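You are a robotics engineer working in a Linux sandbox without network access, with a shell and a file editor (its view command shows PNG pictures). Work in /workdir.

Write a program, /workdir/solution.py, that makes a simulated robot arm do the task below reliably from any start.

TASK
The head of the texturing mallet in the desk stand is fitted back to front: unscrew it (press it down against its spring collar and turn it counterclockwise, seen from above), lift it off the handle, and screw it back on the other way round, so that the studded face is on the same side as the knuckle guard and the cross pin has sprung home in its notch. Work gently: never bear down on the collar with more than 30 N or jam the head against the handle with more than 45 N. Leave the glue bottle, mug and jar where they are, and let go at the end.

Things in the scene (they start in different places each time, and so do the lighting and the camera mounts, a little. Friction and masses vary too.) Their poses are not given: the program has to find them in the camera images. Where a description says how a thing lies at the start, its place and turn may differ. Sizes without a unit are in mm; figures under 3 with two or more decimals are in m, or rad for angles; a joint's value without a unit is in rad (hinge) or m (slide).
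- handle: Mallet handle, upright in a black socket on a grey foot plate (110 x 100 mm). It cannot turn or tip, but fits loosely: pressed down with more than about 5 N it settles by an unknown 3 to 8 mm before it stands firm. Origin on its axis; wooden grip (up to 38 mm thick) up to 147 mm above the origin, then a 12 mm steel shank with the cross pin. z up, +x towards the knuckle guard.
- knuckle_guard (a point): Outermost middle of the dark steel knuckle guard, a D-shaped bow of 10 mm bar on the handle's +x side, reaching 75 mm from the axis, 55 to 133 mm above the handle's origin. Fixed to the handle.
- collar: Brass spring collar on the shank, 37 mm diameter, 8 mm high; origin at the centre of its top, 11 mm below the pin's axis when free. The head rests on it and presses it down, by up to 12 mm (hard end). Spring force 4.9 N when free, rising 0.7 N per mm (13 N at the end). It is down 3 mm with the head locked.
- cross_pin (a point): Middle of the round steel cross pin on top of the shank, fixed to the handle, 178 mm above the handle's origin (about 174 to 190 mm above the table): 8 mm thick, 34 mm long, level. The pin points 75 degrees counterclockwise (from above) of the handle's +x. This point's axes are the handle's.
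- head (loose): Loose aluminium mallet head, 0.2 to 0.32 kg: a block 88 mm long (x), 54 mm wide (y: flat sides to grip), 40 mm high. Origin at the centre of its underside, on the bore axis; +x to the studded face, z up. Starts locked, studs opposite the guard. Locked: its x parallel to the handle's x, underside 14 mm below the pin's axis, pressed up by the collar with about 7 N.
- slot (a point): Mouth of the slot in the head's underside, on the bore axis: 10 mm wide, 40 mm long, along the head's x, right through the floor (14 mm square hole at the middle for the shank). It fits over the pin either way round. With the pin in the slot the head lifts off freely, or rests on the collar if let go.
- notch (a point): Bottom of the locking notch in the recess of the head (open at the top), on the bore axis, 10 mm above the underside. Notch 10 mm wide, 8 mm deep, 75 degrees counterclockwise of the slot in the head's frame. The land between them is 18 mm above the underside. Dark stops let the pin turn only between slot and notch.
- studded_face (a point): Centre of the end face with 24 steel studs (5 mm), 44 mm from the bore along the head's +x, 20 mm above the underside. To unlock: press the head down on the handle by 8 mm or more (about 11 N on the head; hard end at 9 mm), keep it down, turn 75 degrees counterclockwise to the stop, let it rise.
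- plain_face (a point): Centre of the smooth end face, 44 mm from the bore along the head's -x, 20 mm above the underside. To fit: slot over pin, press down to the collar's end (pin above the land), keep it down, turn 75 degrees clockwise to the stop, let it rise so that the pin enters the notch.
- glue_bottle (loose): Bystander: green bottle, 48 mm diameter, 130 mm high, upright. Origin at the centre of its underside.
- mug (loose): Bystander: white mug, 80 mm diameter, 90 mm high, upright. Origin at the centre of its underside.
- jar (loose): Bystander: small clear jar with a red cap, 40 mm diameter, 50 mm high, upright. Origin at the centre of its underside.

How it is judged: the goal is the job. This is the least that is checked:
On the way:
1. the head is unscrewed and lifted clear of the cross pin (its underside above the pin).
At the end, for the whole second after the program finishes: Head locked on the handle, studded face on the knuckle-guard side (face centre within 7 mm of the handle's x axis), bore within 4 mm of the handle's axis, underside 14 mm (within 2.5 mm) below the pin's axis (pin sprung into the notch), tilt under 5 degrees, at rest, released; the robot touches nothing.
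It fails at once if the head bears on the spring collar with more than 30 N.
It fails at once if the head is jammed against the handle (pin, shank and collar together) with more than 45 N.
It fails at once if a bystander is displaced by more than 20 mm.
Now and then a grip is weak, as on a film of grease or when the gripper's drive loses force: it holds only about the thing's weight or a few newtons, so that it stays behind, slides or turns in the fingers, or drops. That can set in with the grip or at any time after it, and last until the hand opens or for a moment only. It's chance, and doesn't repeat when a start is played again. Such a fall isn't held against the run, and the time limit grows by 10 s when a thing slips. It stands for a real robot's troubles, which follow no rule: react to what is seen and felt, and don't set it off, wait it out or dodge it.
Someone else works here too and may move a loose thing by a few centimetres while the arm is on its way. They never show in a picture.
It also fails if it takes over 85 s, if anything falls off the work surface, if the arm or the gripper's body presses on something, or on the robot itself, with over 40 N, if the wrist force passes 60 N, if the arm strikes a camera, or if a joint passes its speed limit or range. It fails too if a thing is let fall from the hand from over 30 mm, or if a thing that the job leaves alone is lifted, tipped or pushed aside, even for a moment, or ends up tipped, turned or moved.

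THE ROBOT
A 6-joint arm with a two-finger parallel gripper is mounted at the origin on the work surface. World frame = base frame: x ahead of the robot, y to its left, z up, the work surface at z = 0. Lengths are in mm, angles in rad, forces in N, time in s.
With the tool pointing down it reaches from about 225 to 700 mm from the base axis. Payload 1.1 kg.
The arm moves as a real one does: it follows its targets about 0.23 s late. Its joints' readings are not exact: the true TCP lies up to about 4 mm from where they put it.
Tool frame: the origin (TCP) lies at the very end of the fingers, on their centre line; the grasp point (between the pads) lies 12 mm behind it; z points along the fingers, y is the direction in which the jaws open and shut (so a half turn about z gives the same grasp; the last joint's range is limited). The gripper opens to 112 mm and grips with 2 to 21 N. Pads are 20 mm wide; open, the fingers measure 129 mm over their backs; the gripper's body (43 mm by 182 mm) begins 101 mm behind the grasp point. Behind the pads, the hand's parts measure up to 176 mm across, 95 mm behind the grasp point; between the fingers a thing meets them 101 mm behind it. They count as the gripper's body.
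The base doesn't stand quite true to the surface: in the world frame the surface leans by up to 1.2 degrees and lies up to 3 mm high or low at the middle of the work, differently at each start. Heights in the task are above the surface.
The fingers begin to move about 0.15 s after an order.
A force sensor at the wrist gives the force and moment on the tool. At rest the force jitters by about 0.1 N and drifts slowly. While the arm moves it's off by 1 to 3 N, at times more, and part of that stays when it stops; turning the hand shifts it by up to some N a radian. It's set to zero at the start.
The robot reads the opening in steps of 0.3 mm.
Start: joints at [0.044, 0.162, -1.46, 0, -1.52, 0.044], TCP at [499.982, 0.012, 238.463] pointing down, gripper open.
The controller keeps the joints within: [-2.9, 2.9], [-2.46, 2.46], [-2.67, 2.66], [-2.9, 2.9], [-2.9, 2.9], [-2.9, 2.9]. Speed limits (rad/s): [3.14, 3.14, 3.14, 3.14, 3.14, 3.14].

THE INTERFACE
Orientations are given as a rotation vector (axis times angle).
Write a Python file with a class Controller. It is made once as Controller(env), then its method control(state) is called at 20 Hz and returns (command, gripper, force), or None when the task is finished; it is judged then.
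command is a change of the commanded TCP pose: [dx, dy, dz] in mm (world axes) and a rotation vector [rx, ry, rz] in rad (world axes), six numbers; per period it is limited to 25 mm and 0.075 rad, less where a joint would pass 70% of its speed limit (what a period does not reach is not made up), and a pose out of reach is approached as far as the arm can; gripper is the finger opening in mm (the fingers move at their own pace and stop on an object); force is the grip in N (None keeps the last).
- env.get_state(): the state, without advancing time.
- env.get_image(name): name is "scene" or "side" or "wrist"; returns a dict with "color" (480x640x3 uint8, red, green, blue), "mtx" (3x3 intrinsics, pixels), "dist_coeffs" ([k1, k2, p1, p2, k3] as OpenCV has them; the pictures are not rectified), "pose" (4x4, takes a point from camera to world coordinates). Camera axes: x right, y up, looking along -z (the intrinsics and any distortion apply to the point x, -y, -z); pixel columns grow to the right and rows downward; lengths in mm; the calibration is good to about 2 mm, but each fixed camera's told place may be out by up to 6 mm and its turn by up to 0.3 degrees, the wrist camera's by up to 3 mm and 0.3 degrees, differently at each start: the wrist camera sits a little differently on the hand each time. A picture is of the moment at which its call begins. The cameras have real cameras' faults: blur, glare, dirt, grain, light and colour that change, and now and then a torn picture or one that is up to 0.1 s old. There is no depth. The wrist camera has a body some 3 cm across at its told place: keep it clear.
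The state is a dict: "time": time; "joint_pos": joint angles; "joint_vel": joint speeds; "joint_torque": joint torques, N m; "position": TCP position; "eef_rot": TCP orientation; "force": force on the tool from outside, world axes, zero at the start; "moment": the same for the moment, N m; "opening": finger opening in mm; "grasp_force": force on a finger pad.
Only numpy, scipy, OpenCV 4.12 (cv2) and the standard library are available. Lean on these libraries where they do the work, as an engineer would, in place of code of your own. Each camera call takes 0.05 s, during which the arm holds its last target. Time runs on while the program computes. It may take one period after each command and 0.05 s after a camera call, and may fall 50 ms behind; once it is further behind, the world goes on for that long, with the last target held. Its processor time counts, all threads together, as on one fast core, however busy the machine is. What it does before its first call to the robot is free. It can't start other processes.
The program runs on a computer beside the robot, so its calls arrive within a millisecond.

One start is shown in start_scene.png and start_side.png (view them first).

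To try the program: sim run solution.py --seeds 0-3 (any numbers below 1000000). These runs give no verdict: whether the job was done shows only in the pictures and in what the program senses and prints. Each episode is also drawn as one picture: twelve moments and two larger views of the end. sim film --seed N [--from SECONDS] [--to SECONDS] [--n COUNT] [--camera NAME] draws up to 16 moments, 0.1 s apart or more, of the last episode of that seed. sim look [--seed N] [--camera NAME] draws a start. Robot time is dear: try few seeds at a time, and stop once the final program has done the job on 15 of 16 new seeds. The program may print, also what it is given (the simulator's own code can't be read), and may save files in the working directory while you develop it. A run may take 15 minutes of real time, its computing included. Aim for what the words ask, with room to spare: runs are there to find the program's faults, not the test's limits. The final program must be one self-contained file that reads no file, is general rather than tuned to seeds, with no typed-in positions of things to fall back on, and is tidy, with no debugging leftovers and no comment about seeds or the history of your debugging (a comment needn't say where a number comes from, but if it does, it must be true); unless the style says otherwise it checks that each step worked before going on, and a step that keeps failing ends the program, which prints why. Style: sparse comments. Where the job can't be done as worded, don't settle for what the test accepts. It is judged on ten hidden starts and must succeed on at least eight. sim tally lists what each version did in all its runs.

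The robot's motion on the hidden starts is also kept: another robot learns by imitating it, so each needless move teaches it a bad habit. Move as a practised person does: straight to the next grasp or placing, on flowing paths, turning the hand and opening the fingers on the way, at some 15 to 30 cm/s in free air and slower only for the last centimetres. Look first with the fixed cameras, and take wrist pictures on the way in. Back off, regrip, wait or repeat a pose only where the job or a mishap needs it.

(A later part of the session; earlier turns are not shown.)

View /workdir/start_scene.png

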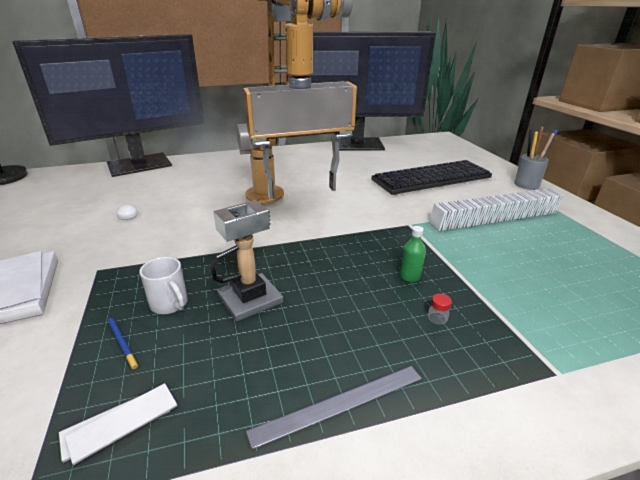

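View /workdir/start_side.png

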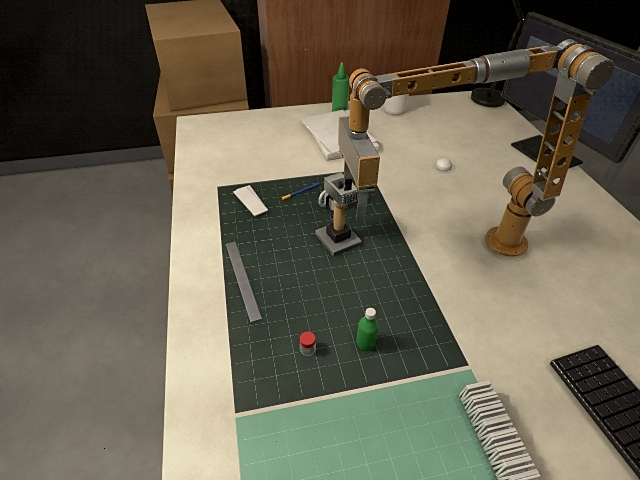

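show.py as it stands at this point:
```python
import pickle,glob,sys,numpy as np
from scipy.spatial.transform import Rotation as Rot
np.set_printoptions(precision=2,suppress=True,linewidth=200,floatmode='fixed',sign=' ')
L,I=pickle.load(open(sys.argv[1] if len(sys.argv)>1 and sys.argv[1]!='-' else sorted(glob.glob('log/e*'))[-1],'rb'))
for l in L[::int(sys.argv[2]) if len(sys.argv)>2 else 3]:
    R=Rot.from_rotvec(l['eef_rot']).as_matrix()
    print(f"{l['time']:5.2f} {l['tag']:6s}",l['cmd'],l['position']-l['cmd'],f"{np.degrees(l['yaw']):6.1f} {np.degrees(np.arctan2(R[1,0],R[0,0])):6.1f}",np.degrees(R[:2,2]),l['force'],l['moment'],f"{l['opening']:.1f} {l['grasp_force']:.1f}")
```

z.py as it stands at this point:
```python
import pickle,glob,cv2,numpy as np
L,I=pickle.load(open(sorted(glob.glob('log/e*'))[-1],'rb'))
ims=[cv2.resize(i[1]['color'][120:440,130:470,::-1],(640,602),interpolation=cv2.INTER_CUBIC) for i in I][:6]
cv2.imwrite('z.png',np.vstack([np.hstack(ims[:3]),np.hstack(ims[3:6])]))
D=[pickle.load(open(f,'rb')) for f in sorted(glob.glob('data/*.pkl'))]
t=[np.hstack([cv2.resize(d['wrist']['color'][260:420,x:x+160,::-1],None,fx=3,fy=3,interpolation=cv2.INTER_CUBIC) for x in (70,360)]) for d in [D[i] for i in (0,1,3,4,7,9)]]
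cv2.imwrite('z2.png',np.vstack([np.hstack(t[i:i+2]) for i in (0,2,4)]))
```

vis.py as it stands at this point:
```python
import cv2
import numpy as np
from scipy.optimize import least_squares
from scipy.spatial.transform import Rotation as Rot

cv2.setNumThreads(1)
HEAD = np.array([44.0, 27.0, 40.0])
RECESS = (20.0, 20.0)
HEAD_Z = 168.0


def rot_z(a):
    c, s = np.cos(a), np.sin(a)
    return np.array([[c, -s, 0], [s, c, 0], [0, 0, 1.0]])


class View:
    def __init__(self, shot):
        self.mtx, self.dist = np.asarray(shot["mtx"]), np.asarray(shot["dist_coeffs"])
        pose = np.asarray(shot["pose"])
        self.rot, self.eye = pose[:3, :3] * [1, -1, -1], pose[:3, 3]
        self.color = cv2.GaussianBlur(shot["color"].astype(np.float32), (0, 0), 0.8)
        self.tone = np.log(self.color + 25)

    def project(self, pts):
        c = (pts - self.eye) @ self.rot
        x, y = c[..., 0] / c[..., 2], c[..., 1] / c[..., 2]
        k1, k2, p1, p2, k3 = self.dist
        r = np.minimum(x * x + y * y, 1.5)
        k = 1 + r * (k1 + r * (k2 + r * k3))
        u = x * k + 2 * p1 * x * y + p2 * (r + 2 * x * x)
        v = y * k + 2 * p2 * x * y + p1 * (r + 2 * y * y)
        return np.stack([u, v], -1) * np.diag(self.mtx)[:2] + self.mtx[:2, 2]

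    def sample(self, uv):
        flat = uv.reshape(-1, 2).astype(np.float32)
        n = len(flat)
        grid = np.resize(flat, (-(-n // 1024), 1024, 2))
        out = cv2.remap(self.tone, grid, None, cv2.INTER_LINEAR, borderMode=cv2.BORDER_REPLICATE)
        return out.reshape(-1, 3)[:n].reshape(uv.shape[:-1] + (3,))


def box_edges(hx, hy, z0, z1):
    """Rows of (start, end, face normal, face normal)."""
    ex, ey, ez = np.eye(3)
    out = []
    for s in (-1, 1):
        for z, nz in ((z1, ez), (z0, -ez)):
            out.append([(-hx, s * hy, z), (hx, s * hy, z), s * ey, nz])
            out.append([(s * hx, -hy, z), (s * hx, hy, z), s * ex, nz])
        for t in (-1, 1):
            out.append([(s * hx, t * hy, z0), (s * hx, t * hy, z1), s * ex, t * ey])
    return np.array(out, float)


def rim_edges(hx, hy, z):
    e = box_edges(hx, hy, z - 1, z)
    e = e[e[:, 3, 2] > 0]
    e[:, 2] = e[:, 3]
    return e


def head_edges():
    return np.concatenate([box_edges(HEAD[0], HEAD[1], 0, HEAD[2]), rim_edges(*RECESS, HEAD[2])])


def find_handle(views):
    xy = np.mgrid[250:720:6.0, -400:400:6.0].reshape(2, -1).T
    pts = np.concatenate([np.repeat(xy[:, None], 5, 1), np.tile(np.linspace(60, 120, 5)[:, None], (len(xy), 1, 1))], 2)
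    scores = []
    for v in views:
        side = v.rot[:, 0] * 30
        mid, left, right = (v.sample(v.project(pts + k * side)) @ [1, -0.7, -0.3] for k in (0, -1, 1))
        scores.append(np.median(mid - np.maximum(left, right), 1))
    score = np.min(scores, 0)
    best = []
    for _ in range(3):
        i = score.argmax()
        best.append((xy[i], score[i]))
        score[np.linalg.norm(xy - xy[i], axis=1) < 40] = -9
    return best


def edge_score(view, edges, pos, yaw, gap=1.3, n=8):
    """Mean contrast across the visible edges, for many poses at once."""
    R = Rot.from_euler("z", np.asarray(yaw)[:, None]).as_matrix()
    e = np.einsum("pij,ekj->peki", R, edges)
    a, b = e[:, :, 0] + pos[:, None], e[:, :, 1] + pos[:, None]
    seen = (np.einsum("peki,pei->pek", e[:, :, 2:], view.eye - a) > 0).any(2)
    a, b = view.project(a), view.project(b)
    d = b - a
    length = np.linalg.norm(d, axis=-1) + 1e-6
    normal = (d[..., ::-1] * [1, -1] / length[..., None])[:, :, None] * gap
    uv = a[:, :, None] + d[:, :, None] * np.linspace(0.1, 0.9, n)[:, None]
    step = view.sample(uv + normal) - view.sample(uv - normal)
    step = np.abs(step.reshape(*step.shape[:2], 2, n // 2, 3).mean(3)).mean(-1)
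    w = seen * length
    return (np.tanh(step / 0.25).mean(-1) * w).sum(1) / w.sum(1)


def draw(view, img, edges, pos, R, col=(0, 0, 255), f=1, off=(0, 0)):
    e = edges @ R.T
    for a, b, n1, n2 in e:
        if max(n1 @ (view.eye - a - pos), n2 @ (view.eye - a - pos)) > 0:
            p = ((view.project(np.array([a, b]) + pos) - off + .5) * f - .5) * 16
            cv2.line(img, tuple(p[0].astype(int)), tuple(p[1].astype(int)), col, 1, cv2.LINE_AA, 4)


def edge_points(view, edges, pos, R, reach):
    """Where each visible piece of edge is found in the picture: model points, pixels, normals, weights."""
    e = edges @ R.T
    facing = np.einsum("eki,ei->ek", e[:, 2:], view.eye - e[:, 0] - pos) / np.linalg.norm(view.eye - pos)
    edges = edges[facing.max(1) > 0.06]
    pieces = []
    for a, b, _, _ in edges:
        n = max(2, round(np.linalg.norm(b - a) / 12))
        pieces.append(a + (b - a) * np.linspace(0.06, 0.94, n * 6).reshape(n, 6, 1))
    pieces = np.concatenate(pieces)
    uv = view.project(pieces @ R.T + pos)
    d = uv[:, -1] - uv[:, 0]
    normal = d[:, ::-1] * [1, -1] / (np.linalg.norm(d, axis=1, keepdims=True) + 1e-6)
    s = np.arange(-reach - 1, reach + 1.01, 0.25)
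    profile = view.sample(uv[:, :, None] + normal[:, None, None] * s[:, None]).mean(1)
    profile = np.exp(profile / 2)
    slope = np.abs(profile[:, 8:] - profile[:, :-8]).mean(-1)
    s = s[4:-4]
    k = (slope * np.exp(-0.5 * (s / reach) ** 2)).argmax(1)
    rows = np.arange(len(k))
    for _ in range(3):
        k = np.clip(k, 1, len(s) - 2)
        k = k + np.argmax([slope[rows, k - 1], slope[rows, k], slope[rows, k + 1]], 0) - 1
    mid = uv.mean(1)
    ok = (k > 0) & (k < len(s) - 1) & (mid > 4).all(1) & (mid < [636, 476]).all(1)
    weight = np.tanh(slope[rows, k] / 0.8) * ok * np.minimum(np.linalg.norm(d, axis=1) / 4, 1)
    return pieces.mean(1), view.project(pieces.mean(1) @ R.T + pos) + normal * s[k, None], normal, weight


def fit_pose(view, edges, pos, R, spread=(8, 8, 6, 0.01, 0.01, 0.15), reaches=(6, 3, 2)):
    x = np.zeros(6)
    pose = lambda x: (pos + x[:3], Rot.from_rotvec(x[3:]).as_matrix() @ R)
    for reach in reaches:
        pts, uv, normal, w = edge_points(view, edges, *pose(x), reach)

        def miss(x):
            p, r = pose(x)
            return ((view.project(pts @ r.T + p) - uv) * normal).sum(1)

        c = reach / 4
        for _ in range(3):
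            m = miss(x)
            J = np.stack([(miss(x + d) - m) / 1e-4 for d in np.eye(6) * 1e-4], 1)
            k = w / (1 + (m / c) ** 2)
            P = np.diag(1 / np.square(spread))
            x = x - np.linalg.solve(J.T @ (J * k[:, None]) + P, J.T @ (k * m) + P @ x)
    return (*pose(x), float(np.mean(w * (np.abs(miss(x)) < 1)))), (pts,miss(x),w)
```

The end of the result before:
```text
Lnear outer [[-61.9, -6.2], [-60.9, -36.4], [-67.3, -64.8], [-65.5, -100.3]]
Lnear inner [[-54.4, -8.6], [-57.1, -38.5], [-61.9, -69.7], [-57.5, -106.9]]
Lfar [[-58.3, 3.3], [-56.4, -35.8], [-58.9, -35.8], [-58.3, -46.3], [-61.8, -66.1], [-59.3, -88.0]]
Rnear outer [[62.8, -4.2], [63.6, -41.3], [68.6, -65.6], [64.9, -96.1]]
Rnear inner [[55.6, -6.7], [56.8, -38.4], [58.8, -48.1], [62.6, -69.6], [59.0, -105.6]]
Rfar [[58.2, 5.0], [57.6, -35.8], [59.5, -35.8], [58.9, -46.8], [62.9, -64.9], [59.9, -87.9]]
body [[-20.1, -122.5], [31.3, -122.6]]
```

```bash
cd /workdir; cat > t4.py <<'E'
import pickle,glob,time
from vis import *
np.set_printoptions(precision=2,suppress=True,linewidth=150)
D=[pickle.load(open(f,'rb')) for f in sorted(glob.glob('data/*.pkl'))]
def tv(d):
    s=d['state'];T=np.eye(4);T[:3,:3]=Rot.from_rotvec(s['eef_rot']).as_matrix();T[:3,3]=s['position']
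    return View(dict(d['wrist'],pose=np.linalg.inv(T)@d['wrist']['pose']))
V=[tv(d) for d in D]
# lines in tool frame for +y finger, y measured from the pad face
L0=np.array([[(10,6.5,-7),(10,6.5,-36)],[(10,7,-42),(10,12,-64)],[(10,12,-68),(10,9.5,-95)],
 [(-10,2,1),(-10,1,-34)],[(-10,3,-48),(-10,6.5,-64)],[(-10,6.5,-68),(-10,4,-86)],
 [(8,1.5,-37),(-8,1.5,-37)],[(8,0,-4),(-8,0,-4)],[(10,0,-5),(10,6,-5)]],float)
free=[1,1,1,1,1,1,2,2,2]
def model(L,bz,op=111.6):
    a=L+[0,op/2,0]
    e=np.concatenate([a,a*[1,-1,1],[[(21.5,-22,bz),(21.5,22,bz)]]])
    return np.concatenate([e,np.tile([0,0,-1.],(len(e),2,1))],1)
def shape(x):
    L=L0.copy()
    for i,k in enumerate(free): L[i,:,k]+=x[2*i:2*i+2] if k==1 else x[2*i]
    return L,-122.5+x[-1]
x=np.zeros(19)
for it in range(6):
    E=model(*shape(x));obs=[];C=[]
    for v in V:
        Ec=E.copy();Ec[:,:2]-=v.eye
        import vis
        Ec[:,2:]=-Ec[:,:1]
        best=None
        for dx in (-2,0,2):
          for dy in (-2,0,2):
            o=fit_pose(v,Ec,v.eye+[dx,dy,0]+1e-3,np.eye(3),spread=(2,2,2,.003,.003,.003),reaches=(6,4,3,2))
            if best is None or o[0][2]>best[0][2]:best=o
        (p,R,q),(pts,m,w)=best
        pts,uv,nm,w=edge_points(v,Ec,p,R,2.5)
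        pts=pts+v.eye
        # edge id and parameter of each piece
        a,b=E[:,0],E[:,1];t=np.einsum('nei,ei->ne',pts[:,None]-a,b-a)/((b-a)**2).sum(1)
        k=np.linalg.norm(a+np.clip(t,0,1)[...,None]*(b-a)-pts[:,None],axis=2).argmin(1)
        obs.append((k,t[np.arange(len(k)),k],uv,nm,w));C.append(np.r_[p-v.eye,Rot.from_matrix(R).as_rotvec()*170,q])
    C=np.array(C)
    def res(z):
        E=model(*shape(z[:19]));out=[z[:19]/10]
        for v,(k,t,uv,nm,w),c in zip(V,obs,z[19:].reshape(-1,6)):
            P=E[k,0]+t[:,None]*(E[k,1]-E[k,0])
            P=Rot.from_rotvec(c[3:]/170).apply(P-v.eye)+v.eye+c[:3]
            out+= [((v.project(P)-uv)*nm).sum(1)*np.sqrt(w),c/[1.7,1.7,1.7,.5,.5,.5]*.4]
        return np.concatenate(out)
    r=least_squares(res,np.r_[x,C[:,:6].ravel()],loss='soft_l1',f_scale=.7);x=r.x[:19]
    print(C[:,6].mean(),r.cost)
print(C,C.mean(0));print(shape(x)[0].round(1).tolist(),shape(x)[1])
t=[]
for d,v,c in list(zip(D,V,C))[:8]:
    im=cv2.resize(d['wrist']['color'][260:420,60:540,::-1],None,fx=2,fy=2,interpolation=cv2.INTER_CUBIC)
    Ec=E.copy();Ec[:,:2]-=v.eye;Ec[:,2:]=-Ec[:,:1]
    draw(v,im,Ec,v.eye+c[:3],Rot.from_rotvec(c[3:6]/170).as_matrix(),f=2,off=(60,260));t.append(im)
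cv2.imwrite('z.png',np.vstack([np.hstack(t[i:i+2]) for i in range(0,8,2)]))
E
sed -i 's|/ np.linalg.norm(view.eye - pos)$|/ np.linalg.norm(view.eye - e[:, 0] - pos, axis=1)[:, None]|' vis.py; python3 t4.py
```

View /workdir/z.png

```text
0.6045506338098502 53.76352728583374
0.704994090698996 50.16342390507234
0.72643357647159 47.03798414942261
0.7359951783708717 49.10947188928538
0.7332041268798801 48.343383018213956
0.7361728397739064 50.68972893930459
[[-1.41 -0.72  0.61 -0.2   0.04 -0.02  0.6 ]
 [-0.51 -2.63 -0.02  0.08 -0.09  0.04  0.71]
 [ 0.85 -0.69 -0.99  0.22 -0.   -0.07  0.47]
 [-0.98  0.32 -1.06  0.07  0.05 -0.19  0.77]
 [ 1.38 -0.76  2.34  0.08 -0.05 -0.17  0.77]
 [ 0.49  0.07 -1.77 -0.02  0.07 -0.11  0.76]
 [ 2.85 -0.12  1.31 -0.14  0.04  0.21  0.81]
 [ 0.57 -1.63 -0.17 -0.05  0.06  0.    0.66]
 [ 0.05 -1.91 -0.42 -0.02 -0.03  0.2   0.8 ]
 [ 0.45  0.18 -0.71 -0.29  0.21  0.02  0.79]
 [-1.06 -2.61  1.53  0.06  0.   -0.08  0.82]
 [-1.63 -0.14  1.48 -0.17 -0.07  0.05  0.87]] [ 0.09 -0.89  0.18 -0.03  0.02 -0.01  0.74]
[[[10.0, 8.2, -7.0], [10.0, 8.1, -36.0]], [[10.0, 9.6, -42.0], [10.0, 14.3, -64.0]], [[10.0, 13.6, -68.0], [10.0, 11.1, -95.0]], [[-10.0, 1.9, 1.0], [-10.0, 1.7, -34.0]], [[-10.0, 3.3, -48.0], [-10.0, 7.4, -64.0]], [[-10.0, 6.8, -68.0], [-10.0, 5.1, -86.0]], [[8.0, 1.5, -36.9], [-8.0, 1.5, -36.9]], [[8.0, 0.0, -3.2], [-8.0, 0.0, -3.2]], [[10.0, 0.0, -1.2], [10.0, 6.0, -1.2]]] -120.20111077056029
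```

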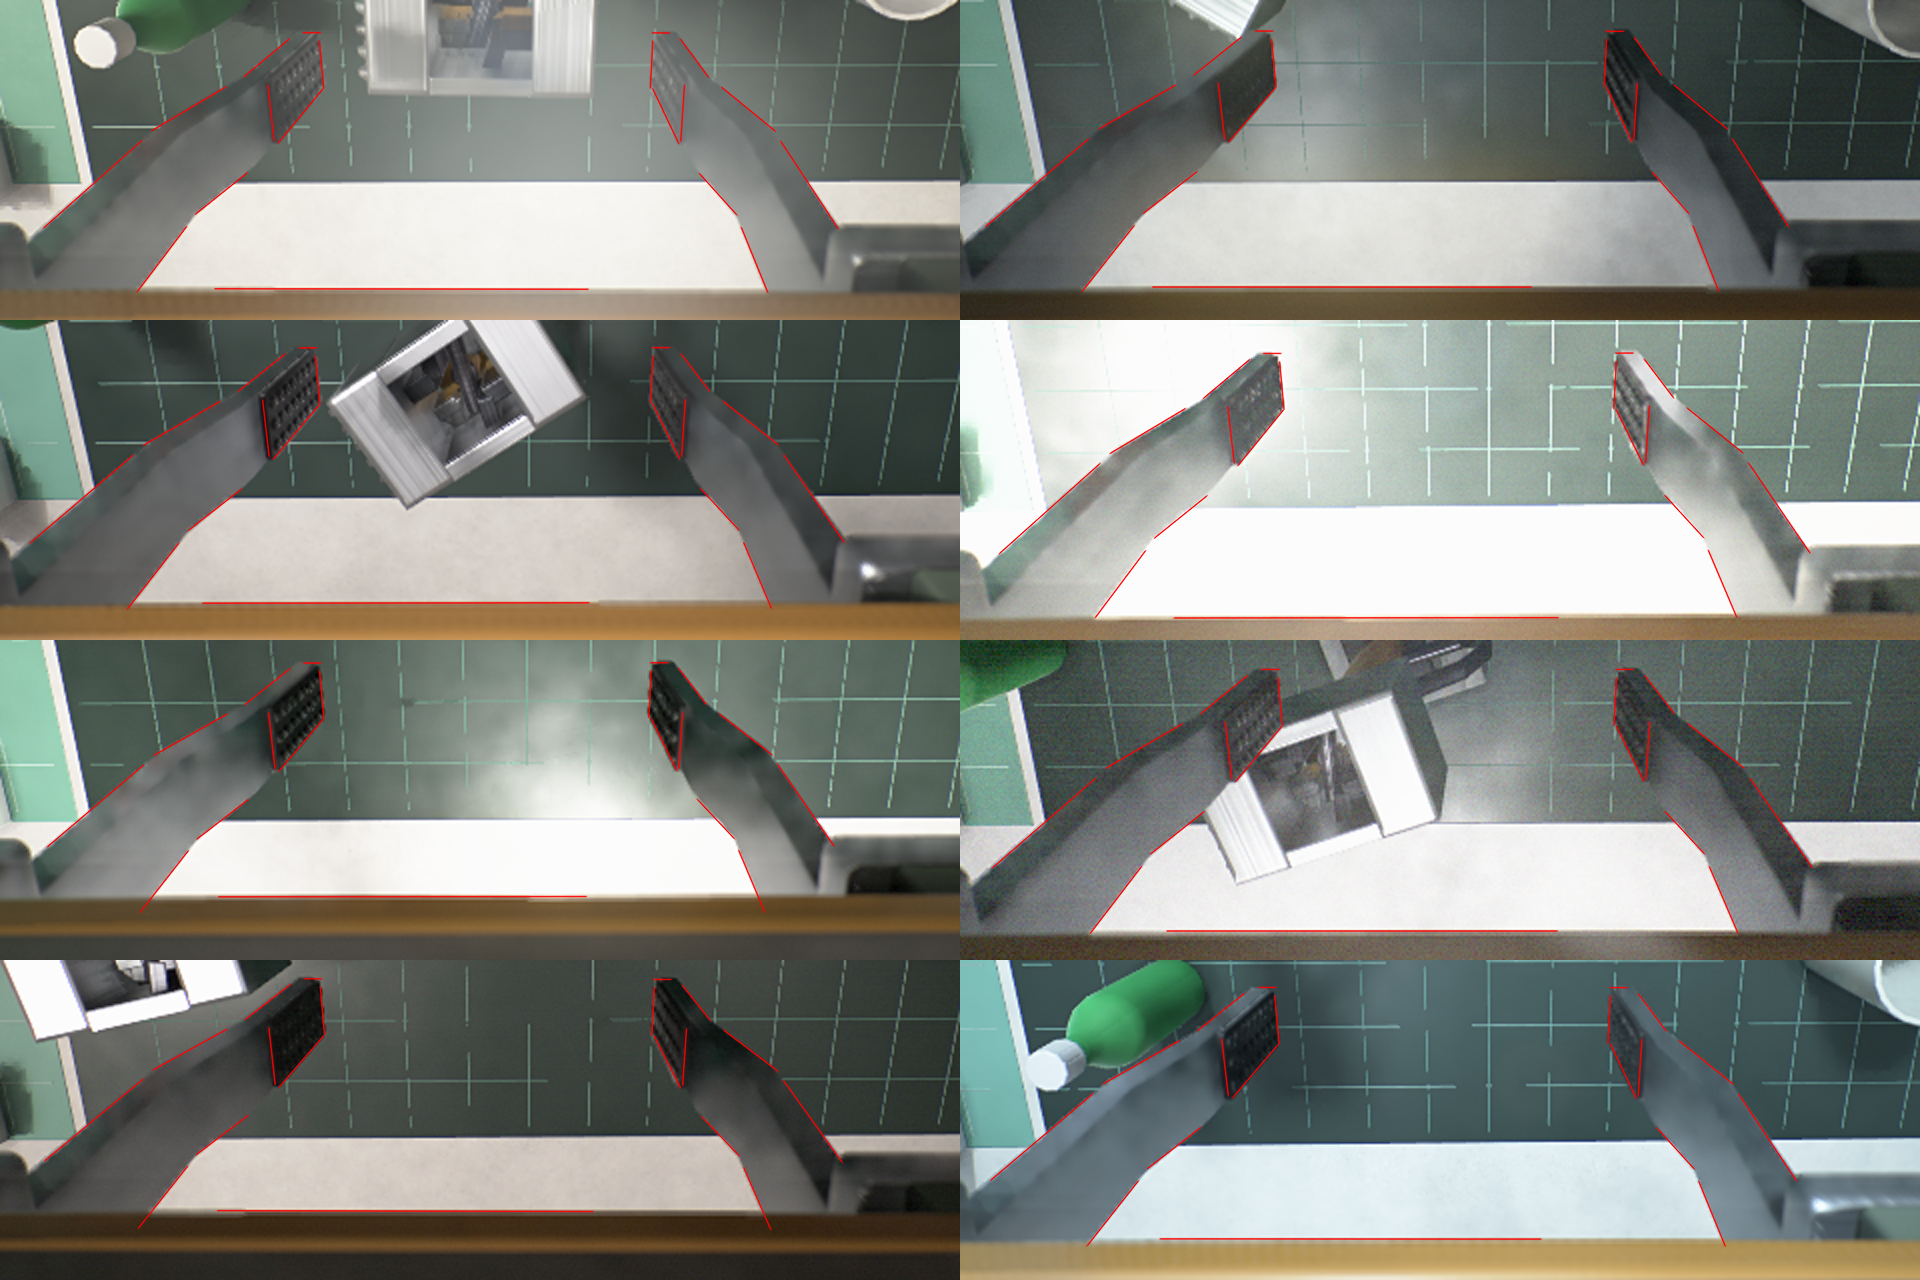

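```bash
cd /workdir; cat > solution.py <<'E'
"""Unscrew the mallet head, turn it end for end and screw it back on. Units: mm, rad, N, s."""
import itertools

import cv2
import numpy as np
from scipy.spatial.transform import Rotation as Rot

cv2.setNumThreads(1)

DT = 0.05
UP = np.array([0.0, 0.0, 1.0])
DOWN = np.diag([1.0, -1.0, -1.0])
START = np.array([499.982, 0.012, 238.463])
WRIST_LIMIT = 2.86
OPEN = 112.0
GRIP_FORCE = 21.0
SENSOR_LEVER = 0.205  # m, from the force sensor down to the shank

HEAD_HALF = (44.0, 27.0)
RECESS_HALF = (20.7, 20.0)
HEAD_HEIGHT = 40.0
HEAD_ABOVE_TABLE = 168.0
GRASP_HEIGHT = 7.0  # fingertips above the head's underside
TWIST = np.radians(75)

# Heights of the head's underside above the collar's hard end.
LOCKED = 9.0
ENTERED = 19.0
PIN_TOP = 27.0
CLEAR = 32.0
MAX_SETTLE = 8.0

PRESS_FORCE = 15.0
HEAD_WEIGHT = 2.5
MAX_TORQUE = 0.3
MIN_FIT = 0.45
MAX_MISHAPS = 5
UNLOCK, FLIP, LOCK = range(3)

# Outline of one finger as the wrist camera sees it: tool frame, y counted from the pad's face.
FINGER = np.array([
    [(10, 8.2, -7), (10, 8.1, -36)], [(10, 9.6, -42), (10, 14.3, -64)],
    [(10, 13.6, -68), (10, 11.1, -95)], [(-10, 1.9, 1), (-10, 1.7, -34)],
    [(-10, 3.3, -48), (-10, 7.4, -64)], [(-10, 6.8, -68), (-10, 5.1, -84)],
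    [(8, 1.5, -36.9), (-8, 1.5, -36.9)], [(8, 0, -3.2), (-8, 0, -3.2)],
    [(10, 0, -1.2), (10, 6, -1.2)]])
PALM = np.array([[(21.5, -22, -120.2), (21.5, 22, -120.2)]])


class Mishap(Exception):
    """A step failed in a way that a fresh grip may mend."""


class GiveUp(Exception):
    """The job cannot go on."""


def rot_z(angle):
    return Rot.from_rotvec(angle * UP).as_matrix()


def yaw_near(rot, guess):
    return guess + wrap(np.arctan2(rot[1, 0], rot[0, 0]) - guess)


def wrap(angle):
    return (angle + np.pi) % (2 * np.pi) - np.pi


def limited(vector, size):
    return vector * min(1.0, size / (np.linalg.norm(vector) + 1e-9))


def braking(gap, speed, accel):
    """Velocity that closes a gap and comes to rest at its end."""
    stop = np.sqrt(2 * accel * np.linalg.norm(gap) + (accel * DT / 2) ** 2) - accel * DT / 2
    return limited(gap / DT, min(speed, stop))


def head_edges():
    """Rows of (start, end, normals of the two faces that meet there)."""
    ex, ey, ez = np.eye(3)
    (hx, hy), (rx, ry), top = HEAD_HALF, RECESS_HALF, HEAD_HEIGHT
    rows = []
    for s in (-1, 1):
        for z, nz in ((top, ez), (0, -ez)):
            rows.append([(-hx, s * hy, z), (hx, s * hy, z), s * ey, nz])
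            rows.append([(s * hx, -hy, z), (s * hx, hy, z), s * ex, nz])
        for t in (-1, 1):
            rows.append([(s * hx, t * hy, 0), (s * hx, t * hy, top), s * ex, t * ey])
        rows.append([(-rx, s * ry, top), (rx, s * ry, top), ez, ez])
        rows.append([(s * rx, -ry, top), (s * rx, ry, top), ez, ez])
    return np.array(rows, float)


HEAD_EDGES = head_edges()


class View:
    """A picture with its camera model."""

    def __init__(self, shot):
        self.mtx, self.dist = np.asarray(shot["mtx"]), np.asarray(shot["dist_coeffs"])
        pose = np.asarray(shot["pose"])
        self.rot, self.eye = pose[:3, :3] * [1, -1, -1], pose[:3, 3]
        self.tone = cv2.log(cv2.GaussianBlur(shot["color"].astype(np.float32), (0, 0), 0.8) + 25)

    def project(self, points):
        # cv2.projectPoints also builds a Jacobian, which is too slow for the grid searches.
        c = (points - self.eye) @ self.rot
        x, y = c[..., 0] / c[..., 2], c[..., 1] / c[..., 2]
        k1, k2, p1, p2, k3 = self.dist
        r = np.minimum(x * x + y * y, 1.5)
        k = 1 + r * (k1 + r * (k2 + r * k3))
        u = x * k + 2 * p1 * x * y + p2 * (r + 2 * x * x)
        v = y * k + 2 * p2 * x * y + p1 * (r + 2 * y * y)
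        return np.stack([u, v], -1) * np.diag(self.mtx)[:2] + self.mtx[:2, 2]

    def sample(self, uv):
        flat = uv.reshape(-1, 2).astype(np.float32)
        grid = np.resize(flat, (len(flat) // 1024 + 1, 1024, 2))
        out = cv2.remap(self.tone, grid, None, cv2.INTER_LINEAR, borderMode=cv2.BORDER_REPLICATE)
        return out.reshape(-1, 3)[:len(flat)].reshape(*uv.shape[:-1], 3)


def find_handle(views):
    """The spot where every view shows an upright bar warmer in colour than its surroundings."""
    grid = np.mgrid[200:720:6.0, -450:450:6.0, 60:121:15.0].reshape(3, -1, 5).transpose(1, 2, 0)
    scores = []
    for view in views:
        mid, left, right = (view.sample(view.project(grid + k * view.rot[:, 0])) @ [1, -0.7, -0.3]
                            for k in (0, -30, 30))
        scores.append(np.median(mid - np.maximum(left, right), 1))
    return grid[np.min(scores, 0).argmax(), 0, :2]


def head_contrast(view, pos, yaw, gap):
    """Mean contrast across the head's visible edges, for many upright poses at once."""
    edges = HEAD_EDGES @ Rot.from_rotvec(yaw[:, None] * UP).as_matrix().transpose(0, 2, 1)[:, None]
    a, b = edges[:, :, 0] + pos[:, None], edges[:, :, 1] + pos[:, None]
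    seen = (np.einsum("peki,pei->pek", edges[:, :, 2:], view.eye - a) > 0).any(2)
    a, b = view.project(a), view.project(b)
    length = np.linalg.norm(b - a, axis=-1) + 1e-6
    across = ((b - a)[..., ::-1] * [gap, -gap] / length[..., None])[:, :, None]
    uv = a[:, :, None] + (b - a)[:, :, None] * np.linspace(0.1, 0.9, 8)[:, None]
    step = view.sample(uv + across) - view.sample(uv - across)
    step = np.abs(step.reshape(*length.shape, 2, 4, 3).mean(3)).mean(-1)
    return np.average(np.tanh(step / 0.25).mean(-1), axis=1, weights=seen * length)


def trace_edges(view, edges, pos, rot, reach):
    """Seek each visible piece of edge nearby; returns model points, pixels, normals and weights."""
    sight = view.eye - pos - edges[:, 0] @ rot.T
    facing = np.einsum("eki,ei->ek", edges[:, 2:] @ rot.T, sight).max(1) / np.linalg.norm(sight, axis=1)
    pieces = []
    for a, b in edges[facing > 0.06, :2]:
        n = max(2, round(np.linalg.norm(b - a) / 12))
        pieces.append(a + (b - a) * np.linspace(0.06, 0.94, n * 6).reshape(n, 6, 1))
    pieces = np.concatenate(pieces)
    uv = view.project(pieces @ rot.T + pos)
    along = uv[:, -1] - uv[:, 0]
    length = np.linalg.norm(along, axis=1) + 1e-6
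    normal = along[:, ::-1] * [1, -1] / length[:, None]
    shift = np.arange(-reach - 1, reach + 1.01, 0.25)
    profile = np.exp(view.sample(uv[:, :, None] + normal[:, None, None] * shift[:, None]).mean(1) / 2)
    slope, shift = np.abs(profile[:, 8:] - profile[:, :-8]).mean(-1), shift[4:-4]
    peaks = np.where((slope[:, 1:-1] >= slope[:, :-2]) & (slope[:, 1:-1] > slope[:, 2:]), slope[:, 1:-1], 0)
    best = (peaks * np.exp(-0.5 * (shift[1:-1] / reach) ** 2)).argmax(1)
    points = pieces.mean(1)
    pixels = view.project(points @ rot.T + pos) + normal * shift[best + 1, None]
    inside = ((pixels > 4) & (pixels < [636, 476])).all(1)
    weight = np.tanh(peaks[np.arange(len(best)), best] / 0.8) * inside * np.minimum(length / 4, 1)
    return points, pixels, normal, weight


def fit_edges(view, edges, pos, rot, spread, reaches=(6, 4, 3, 2)):
    """Robust pose fit with a prior of the given spread; returns position, rotation, quality (0 to 1)."""
    def pose(x):
        return pos + x[:3], Rot.from_rotvec(x[3:]).as_matrix() @ rot

    def miss(x):
        p, r = pose(x)
        return ((view.project(points @ r.T + p) - pixels) * normal).sum(1)

    x, prior = np.zeros(6), np.diag(1 / np.square(spread))
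    for reach in reaches:
        points, pixels, normal, weight = trace_edges(view, edges, *pose(x), reach)
        m = miss(x)
        jac = np.stack([(miss(x + d) - m) / 1e-4 for d in np.eye(6) * 1e-4], 1)
        for _ in range(3):
            w = weight / (1 + (4 * m / reach) ** 2)
            x = x - np.linalg.solve(jac.T @ (jac * w[:, None]) + prior, jac.T @ (w * m) + prior @ x)
            m = miss(x)
    return *pose(x), np.mean(weight * (np.abs(m) < 1))


def fit_head(view, pos, yaw, span, heights=(0.0,)):
    """Best fit of the head within span of a guess; returns position, yaw, quality."""
    steps = np.arange(-span, span + 1, 2.0)
    grid = np.array(list(itertools.product(steps, steps, heights, np.radians([-3, 0, 3]))))
    score = head_contrast(view, pos + grid[:, :3], yaw + grid[:, 3], 2.5)
    fits = []
    for _ in range(3):
        start = grid[score.argmax()]
        fits.append(fit_edges(view, HEAD_EDGES, pos + start[:3], rot_z(yaw + start[3]),
                              (8, 8, 6, 0.01, 0.01, 0.15)))
        score[np.linalg.norm(grid[:, :3] - start[:3], axis=1) < 4] = 0
    pos, rot, quality = max(fits, key=lambda fit: fit[2])
    return pos, yaw_near(rot, yaw), quality


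def fit_mount(view, opening, starts):
    """Shift of the wrist camera from its told place that makes the fingers fit (view in the tool frame)."""
    finger = FINGER + [0, opening / 2, 0]
    lines = np.concatenate([finger, finger * [1, -1, 1], PALM]) - view.eye
    edges = np.concatenate([lines, -lines], 1)
    fits = [fit_edges(view, edges, view.eye - start, np.eye(3), (2, 2, 2, 1e-3, 1e-3, 1e-3))
            for start in starts]
    pos, _, quality = max(fits, key=lambda fit: fit[2])
    return view.eye - pos, quality


def plan_grips(stage, head_yaw, locked_yaw, tool_yaw, bearing):
    """Steps (stage, quarter turns of the hand against the head, turn) with the fewest regrips.

    The job sweeps 255 degrees, so the last joint's range decides whether the head is held by its
    sides (even quarter turns) or by its ends (odd), and whether the grip has to change once.
    """
    progress = wrap(head_yaw - locked_yaw - np.pi / 2) + np.pi / 2
    to_stop = {UNLOCK: TWIST - progress, FLIP: 0.0, LOCK: np.pi - progress}[stage]
    nearest = round((bearing - head_yaw) / (np.pi / 2))
    best, best_cost = None, np.inf
    for flip in (-np.pi, np.pi):
        turns = [to_stop] if stage == LOCK else [to_stop, flip, -TWIST][stage:]
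        yaws = head_yaw + np.cumsum([0.0] + turns)
        options = [[k for k in range(nearest - 5, nearest + 5)
                    if max(abs(y + k * np.pi / 2 - bearing) for y in ends) < WRIST_LIMIT]
                   for ends in zip(yaws, yaws[1:])]
        for grips in itertools.product(*options):
            changes = np.abs(np.diff(grips))
            cost = (10 * np.count_nonzero(changes) + changes.sum() * np.pi / 2 + 0.1 * np.sum(np.mod(grips, 2))
                    + abs(head_yaw + grips[0] * np.pi / 2 - tool_yaw))
            if cost < best_cost:
                best, best_cost = list(zip(range(stage, LOCK + 1), grips, yaws[1:])), cost
    if best is None:
        raise GiveUp("no grip keeps the last joint within its range")
    return best


class Controller:
    def __init__(self, env):
        self.env = env
        self.aim, self.aim_yaw, self.aim_tilt = START.copy(), 0.0, np.zeros(3)
        self.sent, self.sent_rot = START.copy(), DOWN
        self.velocity, self.spin, self.opening = np.zeros(3), 0.0, OPEN
        self.yaw, self.history, self.tare = 0.0, [], np.zeros(6)
        self.mounts = []
        self.head = self.head_yaw = self.locked_yaw = None
        self.held = self.held_yaw = self.width = None  # the head in the hand
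        self.axis = self.hard_end = None
        self.stage, self.aloft = UNLOCK, False
        self.job = self.run()

    def control(self, state):
        self.sense(state)
        try:
            next(self.job)
        except StopIteration:
            return None
        except GiveUp as reason:
            print(f"Stopped: {reason}")
            return None
        rot = Rot.from_rotvec(self.aim_tilt).as_matrix() @ rot_z(self.aim_yaw) @ DOWN
        command = np.r_[self.aim - self.sent, Rot.from_matrix(rot @ self.sent_rot.T).as_rotvec()]
        self.sent, self.sent_rot = self.aim.copy(), rot
        return command, self.opening, GRIP_FORCE

    # Sensing

    def sense(self, state):
        self.state, self.time = state, state["time"]
        self.pos, self.rot = np.array(state["position"]), Rot.from_rotvec(state["eef_rot"]).as_matrix()
        self.yaw = yaw_near(self.rot, self.yaw)
        self.history = self.history[-3:] + [np.r_[state["force"], state["moment"], self.pos, self.time]]
        change = self.history[-1] - self.history[0]
        self.speed = change[6:9] / max(change[9], DT)
        wrench = np.mean(self.history[-2:], 0)[:6] - self.tare
        self.push, self.torque = wrench[2], wrench[5]
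        # The moment drifts far less than the force, so it is the better measure of side load.
        self.side_load = np.array([-wrench[4], wrench[3]]) / SENSOR_LEVER
        if self.held is not None:
            self.head, self.head_yaw = self.pos + self.rot @ self.held, self.yaw + self.held_yaw

    @property
    def height(self):
        return self.head[2] - self.hard_end

    def wrist_view(self, calibrate=False):
        """A wrist picture whose camera pose is corrected against the fingers."""
        state = self.env.get_state()
        view = View(self.env.get_image("wrist"))
        pos, rot = np.array(state["position"]), Rot.from_rotvec(state["eef_rot"]).as_matrix()
        view.eye, view.rot = (view.eye - pos) @ rot, rot.T @ view.rot
        if calibrate:
            starts = [self.mount(), np.zeros(3)] if self.mounts else np.r_[np.eye(3), -np.eye(3)] * 1.5
            self.mounts.append(fit_mount(view, state["opening"], starts))
        view.eye, view.rot = pos + rot @ (view.eye + self.mount()), rot @ view.rot
        return view

    def mount(self):
        shifts, quality = zip(*self.mounts)
        return np.average(shifts, axis=0, weights=np.power(quality, 6) + 1e-9)

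    def locate(self):
        """Find the head from scratch."""
        for _ in range(3):
            views = [View(self.env.get_image(name)) for name in ("scene", "side")]
            wrist = self.wrist_view(calibrate=True)
            grid = np.mgrid[-12:13:3.0, -12:13:3.0, 0:1, 0:np.pi:np.pi / 30].reshape(4, -1).T
            pos, yaw = grid[:, :3] + np.r_[find_handle(views), HEAD_ABOVE_TABLE], grid[:, 3]
            best = sum(head_contrast(v, pos, yaw, gap)
                       for v, gap in zip(views + [wrist], (1.5, 1.5, 3))).argmax()
            pos, yaw = pos[best], yaw[best]
            fixed = [fit_edges(v, HEAD_EDGES, pos, rot_z(yaw), (8, 8, 6, 0.01, 0.01, 0.15), (3, 2, 2))
                     for v in views]
            fits = [fit_head(wrist, pos, yaw, 8)] + [(p, yaw_near(r, yaw), q) for p, r, q in fixed]
            for self.head, self.head_yaw, quality in fits:
                if quality > MIN_FIT:
                    return
        raise GiveUp("the mallet head is not to be seen on its handle")

    def look(self, span=2, heights=(0.0,), calibrate=False, tries=3):
        """Update the head's pose from the wrist camera; says whether it was seen."""
        for _ in range(tries):
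            pos, yaw, quality = fit_head(self.wrist_view(calibrate), self.head, self.head_yaw, span, heights)
            if quality > MIN_FIT:
                self.head, self.head_yaw = pos, yaw
                if self.held is not None:
                    self.held, self.held_yaw = (pos - self.pos) @ self.rot, yaw - self.yaw
                return True
            self.sense(self.env.get_state())
        return False

    def search(self):
        """Look for a head that may have moved in the fingers or out of them."""
        return self.look(tries=1) or self.look(6, np.arange(-36, 25, 6.0), tries=2)

    def check_grip(self):
        if self.state["grasp_force"] < GRIP_FORCE / 2 or abs(self.state["opening"] - self.width) > 2.5:
            raise Mishap("the grip gave way")

    # Motion

    def drive(self, sideways=(0.0, 0.0), upward=0.0, spin=0.0):
        """Advance the target by one period; a held head turns about its bore."""
        self.velocity += limited(np.r_[sideways, upward] - self.velocity, 1200 * DT)
        self.spin += np.clip(spin - self.spin, -8 * DT, 8 * DT)
        self.aim = self.aim + self.velocity * DT
        self.aim_yaw += self.spin * DT
        if self.held is not None:
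            self.aim -= np.cross(UP, rot_z(self.aim_yaw) @ DOWN @ self.held) * self.spin * DT
        # The arm sags under load; keep the hand upright all the same.
        self.aim_tilt = limited(self.aim_tilt + 2 * DT * np.cross(-self.rot[:, 2], UP), 0.03)

    def comply(self):
        """Sideways velocity that lets the shank guide the head."""
        return limited(1.5 * self.side_load, 12)

    def spin_to(self, head_yaw, speed, accel):
        return braking(head_yaw - self.held_yaw - self.aim_yaw, speed, accel)

    def until(self, seconds, complaint, error=Mishap):
        """Loop guard that raises when the time is up."""
        end = self.time + seconds
        while self.time < end:
            yield
        raise error(complaint)

    def grasp(self, quarters):
        """Swing in over the head, come down around it and close."""
        self.width = 2 * HEAD_HALF[0] + 3 if quarters % 2 else 2 * HEAD_HALF[1]
        room = min(OPEN, self.width + 30)
        looks = 0
        for _ in self.until(10, "the hand did not reach the head"):
            goal, yaw = self.head + GRASP_HEIGHT * UP, self.head_yaw + quarters * np.pi / 2
            gap, turn = goal[:2] - self.aim[:2], yaw - self.aim_yaw
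            askew = np.linalg.norm(gap) + 50 * abs(turn)
            lagging = np.linalg.norm(goal[:2] - self.pos[:2]) + 50 * abs(yaw - self.yaw)
            rim = self.head[2] + HEAD_HEIGHT
            if askew > 7 and self.aim[2] < rim + 6:
                gap, turn = 0 * gap, 0.0
            if self.pos[2] > rim or askew < 7:
                self.opening = room
            if askew > 7:
                goal[2] = rim + 20
            elif looks == 0:
                goal[2] = min(self.aim[2], rim + 5)
            if looks == 0 and lagging < 7:
                looks = 1
                if not self.look(6, calibrate=True):
                    raise Mishap("the head is not where it was")
            elif looks == 1 and abs(self.pos[2] - goal[2]) < 4:
                looks = 2
                self.look(calibrate=True, tries=1)
            elif looks == 2 and lagging < 1.5 and abs(self.pos[2] - goal[2]) < 2:
                break
            elif self.pos[2] < rim + 3 and self.push > 8:
                raise Mishap("a finger struck the head")
            self.drive(braking(gap, 250, 600), braking(goal[2] - self.aim[2], 150, 600), braking(turn, 1.45, 5))
            yield
        self.opening = 0.0
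        self.velocity[:] = 0
        for _ in self.until(2, "the fingers did not close on the head"):
            if self.state["grasp_force"] > 0.8 * GRIP_FORCE:
                break
            if self.state["opening"] > self.width + 10:
                self.tare = np.mean(self.history, 0)[:6]
            self.drive()
            yield
        self.check_grip()
        self.held, self.held_yaw = (self.head - self.pos) @ self.rot, self.head_yaw - self.yaw
        self.look()

    def release(self):
        """Let the collar lift the head as far as it will, then open."""
        end = self.time + 2.5
        while self.time < end and self.push > 3 and (self.hard_end is None or self.height < LOCKED - 1):
            self.drive(self.comply(), min(3 * self.push, 30))
            yield
        self.opening = min(OPEN, self.width + 30)
        for _ in self.until(2, "the fingers did not open", GiveUp):
            if self.state["opening"] > self.width + 8:
                break
            self.drive(self.comply())
            yield
        self.held = None
        self.aim[:2] = self.pos[:2]

    def press(self):
        """Press the head down to the collar's hard end."""
        floor = self.head[2] - LOCKED - MAX_SETTLE if self.hard_end is None else self.hard_end
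        for _ in self.until(5, "the collar did not reach its end"):
            self.check_grip()
            above = self.head[2] - floor
            if above < -4 or self.push < 5.5 - 0.7 * above:
                raise Mishap("the fingers slid down the head")
            if self.push > PRESS_FORCE - 1.5 and abs(self.speed[2]) < 2.5:
                break
            self.drive(self.comply(), max(2 * (self.push - PRESS_FORCE - 0.5), -30))
            yield
        self.velocity[2] = 0

    def twist(self, head_yaw):
        """Turn the pressed head to the stop."""
        floor = self.pos[2]
        for _ in self.until(5, "the head did not turn to its stop"):
            self.check_grip()
            left = abs(head_yaw - self.head_yaw)
            if self.push < 7 or self.pos[2] < floor - 3:
                raise Mishap("the head rose in the fingers")
            if left < np.radians(1) or abs(self.torque) > MAX_TORQUE:
                break
            self.drive(self.comply(), 0.0, self.spin_to(head_yaw, 1.1, 2.5))
            yield
        if abs(self.torque) > MAX_TORQUE:
            self.aim_yaw, self.spin = self.yaw, 0.0
        if left > np.radians(4):
            raise Mishap("the head was blocked short of its stop")
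        if not self.look():
            raise Mishap("the head moved in the fingers")
        self.hard_end = self.head[2]

    def lift(self):
        """Draw the head up the shank until it is clear of the pin."""
        track, held = [self.head[:2]], self.held
        for _ in self.until(5, "the head stuck on the handle"):
            self.check_grip()
            if self.height > CLEAR - 2:
                break
            if self.push < (-5 if self.height < 4 else -14):
                self.stage = UNLOCK
                raise Mishap("the pin is not in the slot")
            if LOCKED < self.height < ENTERED + 3:
                track.append(self.head[:2])
            self.axis, self.aloft = np.median(track, 0), self.height > ENTERED
            self.drive(self.comply(), min(3.5 * (CLEAR + 2 - self.height), 3 * (self.push + 13), 45))
            yield
        self.velocity[2] = 0
        if not self.look() or abs(self.held[2] - held[2]) > 2.5:
            raise Mishap("the head stayed behind")

    def swing(self, head_yaw, spot, height=CLEAR):
        """Turn the lifted head and bring its bore over a spot."""
        for _ in self.until(6, "the head did not come round"):
            gap, left = spot - self.head[:2], abs(head_yaw - self.head_yaw)
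            if left < np.radians(2.5) and np.linalg.norm(gap) < 0.8:
                return
            if abs(self.torque) > MAX_TORQUE:
                self.aim_yaw, self.spin = self.yaw, 0.0
                raise Mishap("the head caught on the pin")
            self.drive(limited(2 * gap, 20), 2 * (height - self.height), self.spin_to(head_yaw, 1.45, 5))
            yield

    def lower(self):
        """Feel the slot onto the pin; says whether it went in."""
        free = min(np.mean(self.history, 0)[2] - self.tare[2], 0.0)
        mark, since = self.height, self.time
        while self.height > ENTERED and self.time < since + 0.9:
            if self.height < mark - 0.5:
                mark, since = self.height, self.time
            self.drive(self.comply(), max(3.5 * (self.push - free - 5.5), -20))
            yield
        return self.look() and self.height < ENTERED + 2

    def seat(self, head_yaw):
        """Bring the slot down over the pin, trying round about if it misses."""
        for along, across in ((0, 0), (0, 3), (0, -3), (4, 0), (-4, 0), (0, 6), (0, -6), (0, 0)):
            yield from self.swing(head_yaw, self.axis + rot_z(head_yaw)[:2, :2] @ [along, across])
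            if not self.search():
                raise GiveUp("the head has dropped off the handle")
            if self.height < ENTERED or (yield from self.lower()):
                self.aloft = False
                return
            for _ in self.until(2, "the head did not lift off the pin"):
                if self.height > PIN_TOP + 1.5:
                    break
                self.drive(upward=15)
                yield
        raise GiveUp("the slot does not go over the pin")

    def withdraw(self):
        """Rise clear of the head and check that it has sprung home."""
        goal = self.head[2] + HEAD_HEIGHT + 25
        for _ in self.until(4, "the hand did not rise", GiveUp):
            if self.pos[2] > goal - 3:
                break
            self.drive(upward=braking(goal - self.aim[2], 150, 600))
            yield
        if not self.search():
            raise GiveUp("the head is not to be seen on its handle")
        if abs(wrap(self.head_yaw - self.locked_yaw - np.pi)) > np.radians(6) or abs(self.height - LOCKED) > 4:
            raise Mishap("the pin has not sprung into the notch")

    # The job

    def bearing(self):
        """The first joint's angle with the hand over the head; the arm's plane passes beside the base."""
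        beside = np.linalg.norm(self.pos[:2]) * np.sin(
            self.state["joint_pos"][0] - np.arctan2(self.pos[1], self.pos[0]))
        return np.arctan2(self.head[1], self.head[0]) + np.arcsin(beside / np.linalg.norm(self.head[:2]))

    def work(self):
        grip = None
        for self.stage, quarters, head_yaw in plan_grips(
                self.stage, self.head_yaw, self.locked_yaw, self.yaw, self.bearing()):
            if quarters != grip:
                if grip is not None:
                    yield from self.release()
                yield from self.grasp(quarters)
                grip = quarters
            if self.stage == FLIP:
                yield from self.lift()
                yield from self.seat(head_yaw)
            else:
                yield from self.press()
                yield from self.twist(head_yaw)
        yield from self.release()
        yield from self.withdraw()

    def recover(self):
        """Leave the head safe on the shank, let go and see how it stands."""
        self.velocity[:], self.spin = 0.0, 0.0
        if self.aloft:
            slot = self.locked_yaw + TWIST
            yield from self.seat(slot + np.pi * round((self.head_yaw - slot) / np.pi))
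        if self.opening == 0:
            yield from self.release()
        if not self.search():
            raise GiveUp("the head is not to be seen on its handle")
        if np.cos(self.head_yaw - self.locked_yaw - TWIST / 2) < 0:
            self.stage = LOCK

    def run(self):
        self.locate()
        self.locked_yaw = self.head_yaw
        for attempt in range(MAX_MISHAPS + 1):
            try:
                if attempt:
                    yield from self.recover()
                yield from self.work()
                print("Done: the head is locked the other way round.")
                return
            except Mishap as reason:
                print(f"{self.time:.1f} s: {reason}")
        raise GiveUp("too many mishaps")
E
cat > devtail.py <<'E'

import pickle,time as _t,sys as _s
_Base=Controller
_fh=fit_head
_LOOKS=[]
def fit_head(view,pos,yaw,span,heights=(0.0,)):
    r=_fh(view,pos,yaw,span,heights);_LOOKS.append((view.eye,view.rot,pos,yaw,r));return r
class _Env:
    def __init__(s,e):s.e=e;s.im=[]
    def get_state(s):return s.e.get_state()
    def get_image(s,n):
        st=s.e.get_state();r=s.e.get_image(n);s.im.append((n,r,st));return r
class Controller(_Base):
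    def __init__(s,env):
        super().__init__(_Env(env));s.log=[];s.last='';np.set_printoptions(precision=1,suppress=True)
    def tag(s):
        g=s.job;n='end'
        while g is not None and g.gi_frame is not None: n=g.gi_code.co_name;g=g.gi_yieldfrom
        return n
    def look(s,*a,**k):
        r=super().look(*a,**k)
        if VERB: print(f"  {s.time:5.2f} look {_s._getframe(1).f_code.co_name:8s} q={_LOOKS[-1][4][2]:.2f}",s.head,f"{np.degrees(s.head_yaw-s.locked_yaw):.1f}",'held',s.held,'' if s.hard_end is None else f'h={s.height:.1f}')
        return r
    def control(s,st):
        c=super().control(st)
        s.log.append(dict(st,cmd=s.aim.copy(),yaw=s.aim_yaw,tag=s.tag(),head=s.head,hy=s.head_yaw-s.locked_yaw,push=s.push,side=s.side_load,tq=s.torque,hard=s.hard_end,axis=s.axis,hyaw=s.head_yaw))
        if c is None:
            name=f'/workdir/log/e{_t.time_ns()}.pkl'
            pickle.dump((s.log,s.env.im,_LOOKS),open(name,'wb'))
            L=s.log;out=[]
            for t,g in itertools.groupby(L,lambda l:l['tag']):
                g=list(g);out.append(f"{t} {g[-1]['time']-g[0]['time']+.05:.1f}s F[{min(l['push'] for l in g):.0f},{max(l['push'] for l in g):.0f}] S{max(np.linalg.norm(l['side']) for l in g):.1f} T{max(abs(l['tq']) for l in g):.2f}")
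            print(name[13:],'|'.join(out));print('mounts',[(m.round(1).tolist(),round(float(q),2)) for m,q in s.mounts])
            P=[l for l in L if l['tag'] in('press','release') and l['axis'] is not None and l['hard'] is not None and l['head'][2]-l['hard']>9]
            if P: print('seated offset (along,across)',(np.median([l['head'][:2] for l in P],0)-s.axis)@rot_z(P[0]['hyaw'])[:2,:2],'width',P[0]['opening'],'j6',np.round([min(l['joint_pos'][5] for l in L),max(l['joint_pos'][5] for l in L)],2).tolist())
            return None
        return (c[0],c[1],weak(s,c))
E
cat > mk.sh <<'E'
(cat solution.py devtail.py; echo "VERB=${1:-1}"; if [ -n "$2" ]; then cat $2; else echo "def weak(s,c): return c[2]"; fi) > dev.py
E
cat > show.py <<'E'
import pickle,glob,sys,numpy as np
from scipy.spatial.transform import Rotation as Rot
np.set_printoptions(precision=1,suppress=True,linewidth=200,floatmode='fixed',sign=' ')
L=pickle.load(open('log/'+sys.argv[1] if sys.argv[1]!='-' else sorted(glob.glob('log/e*'))[-1],'rb'))[0]
t0,t1=(float(sys.argv[3]),float(sys.argv[4])) if len(sys.argv)>3 else (0,99)
for l in L[::int(sys.argv[2])]:
    if not t0<=l['time']<=t1: continue
    R=Rot.from_rotvec(l['eef_rot']).as_matrix()
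    print(f"{l['time']:5.2f} {l['tag']:7s}",l['head'],l['position']-l['cmd'],f"z{l['position'][2]:.1f} {np.degrees(l['hy']):6.1f}",np.degrees(R[:2,2]),f"P{l['push']:5.1f}",l['side'],f"T{l['tq']:.2f} {l['opening']:.1f} {l['grasp_force']:.0f}")
E
sh mk.sh; sim run dev.py --seeds 1; python3 show.py - 2
```

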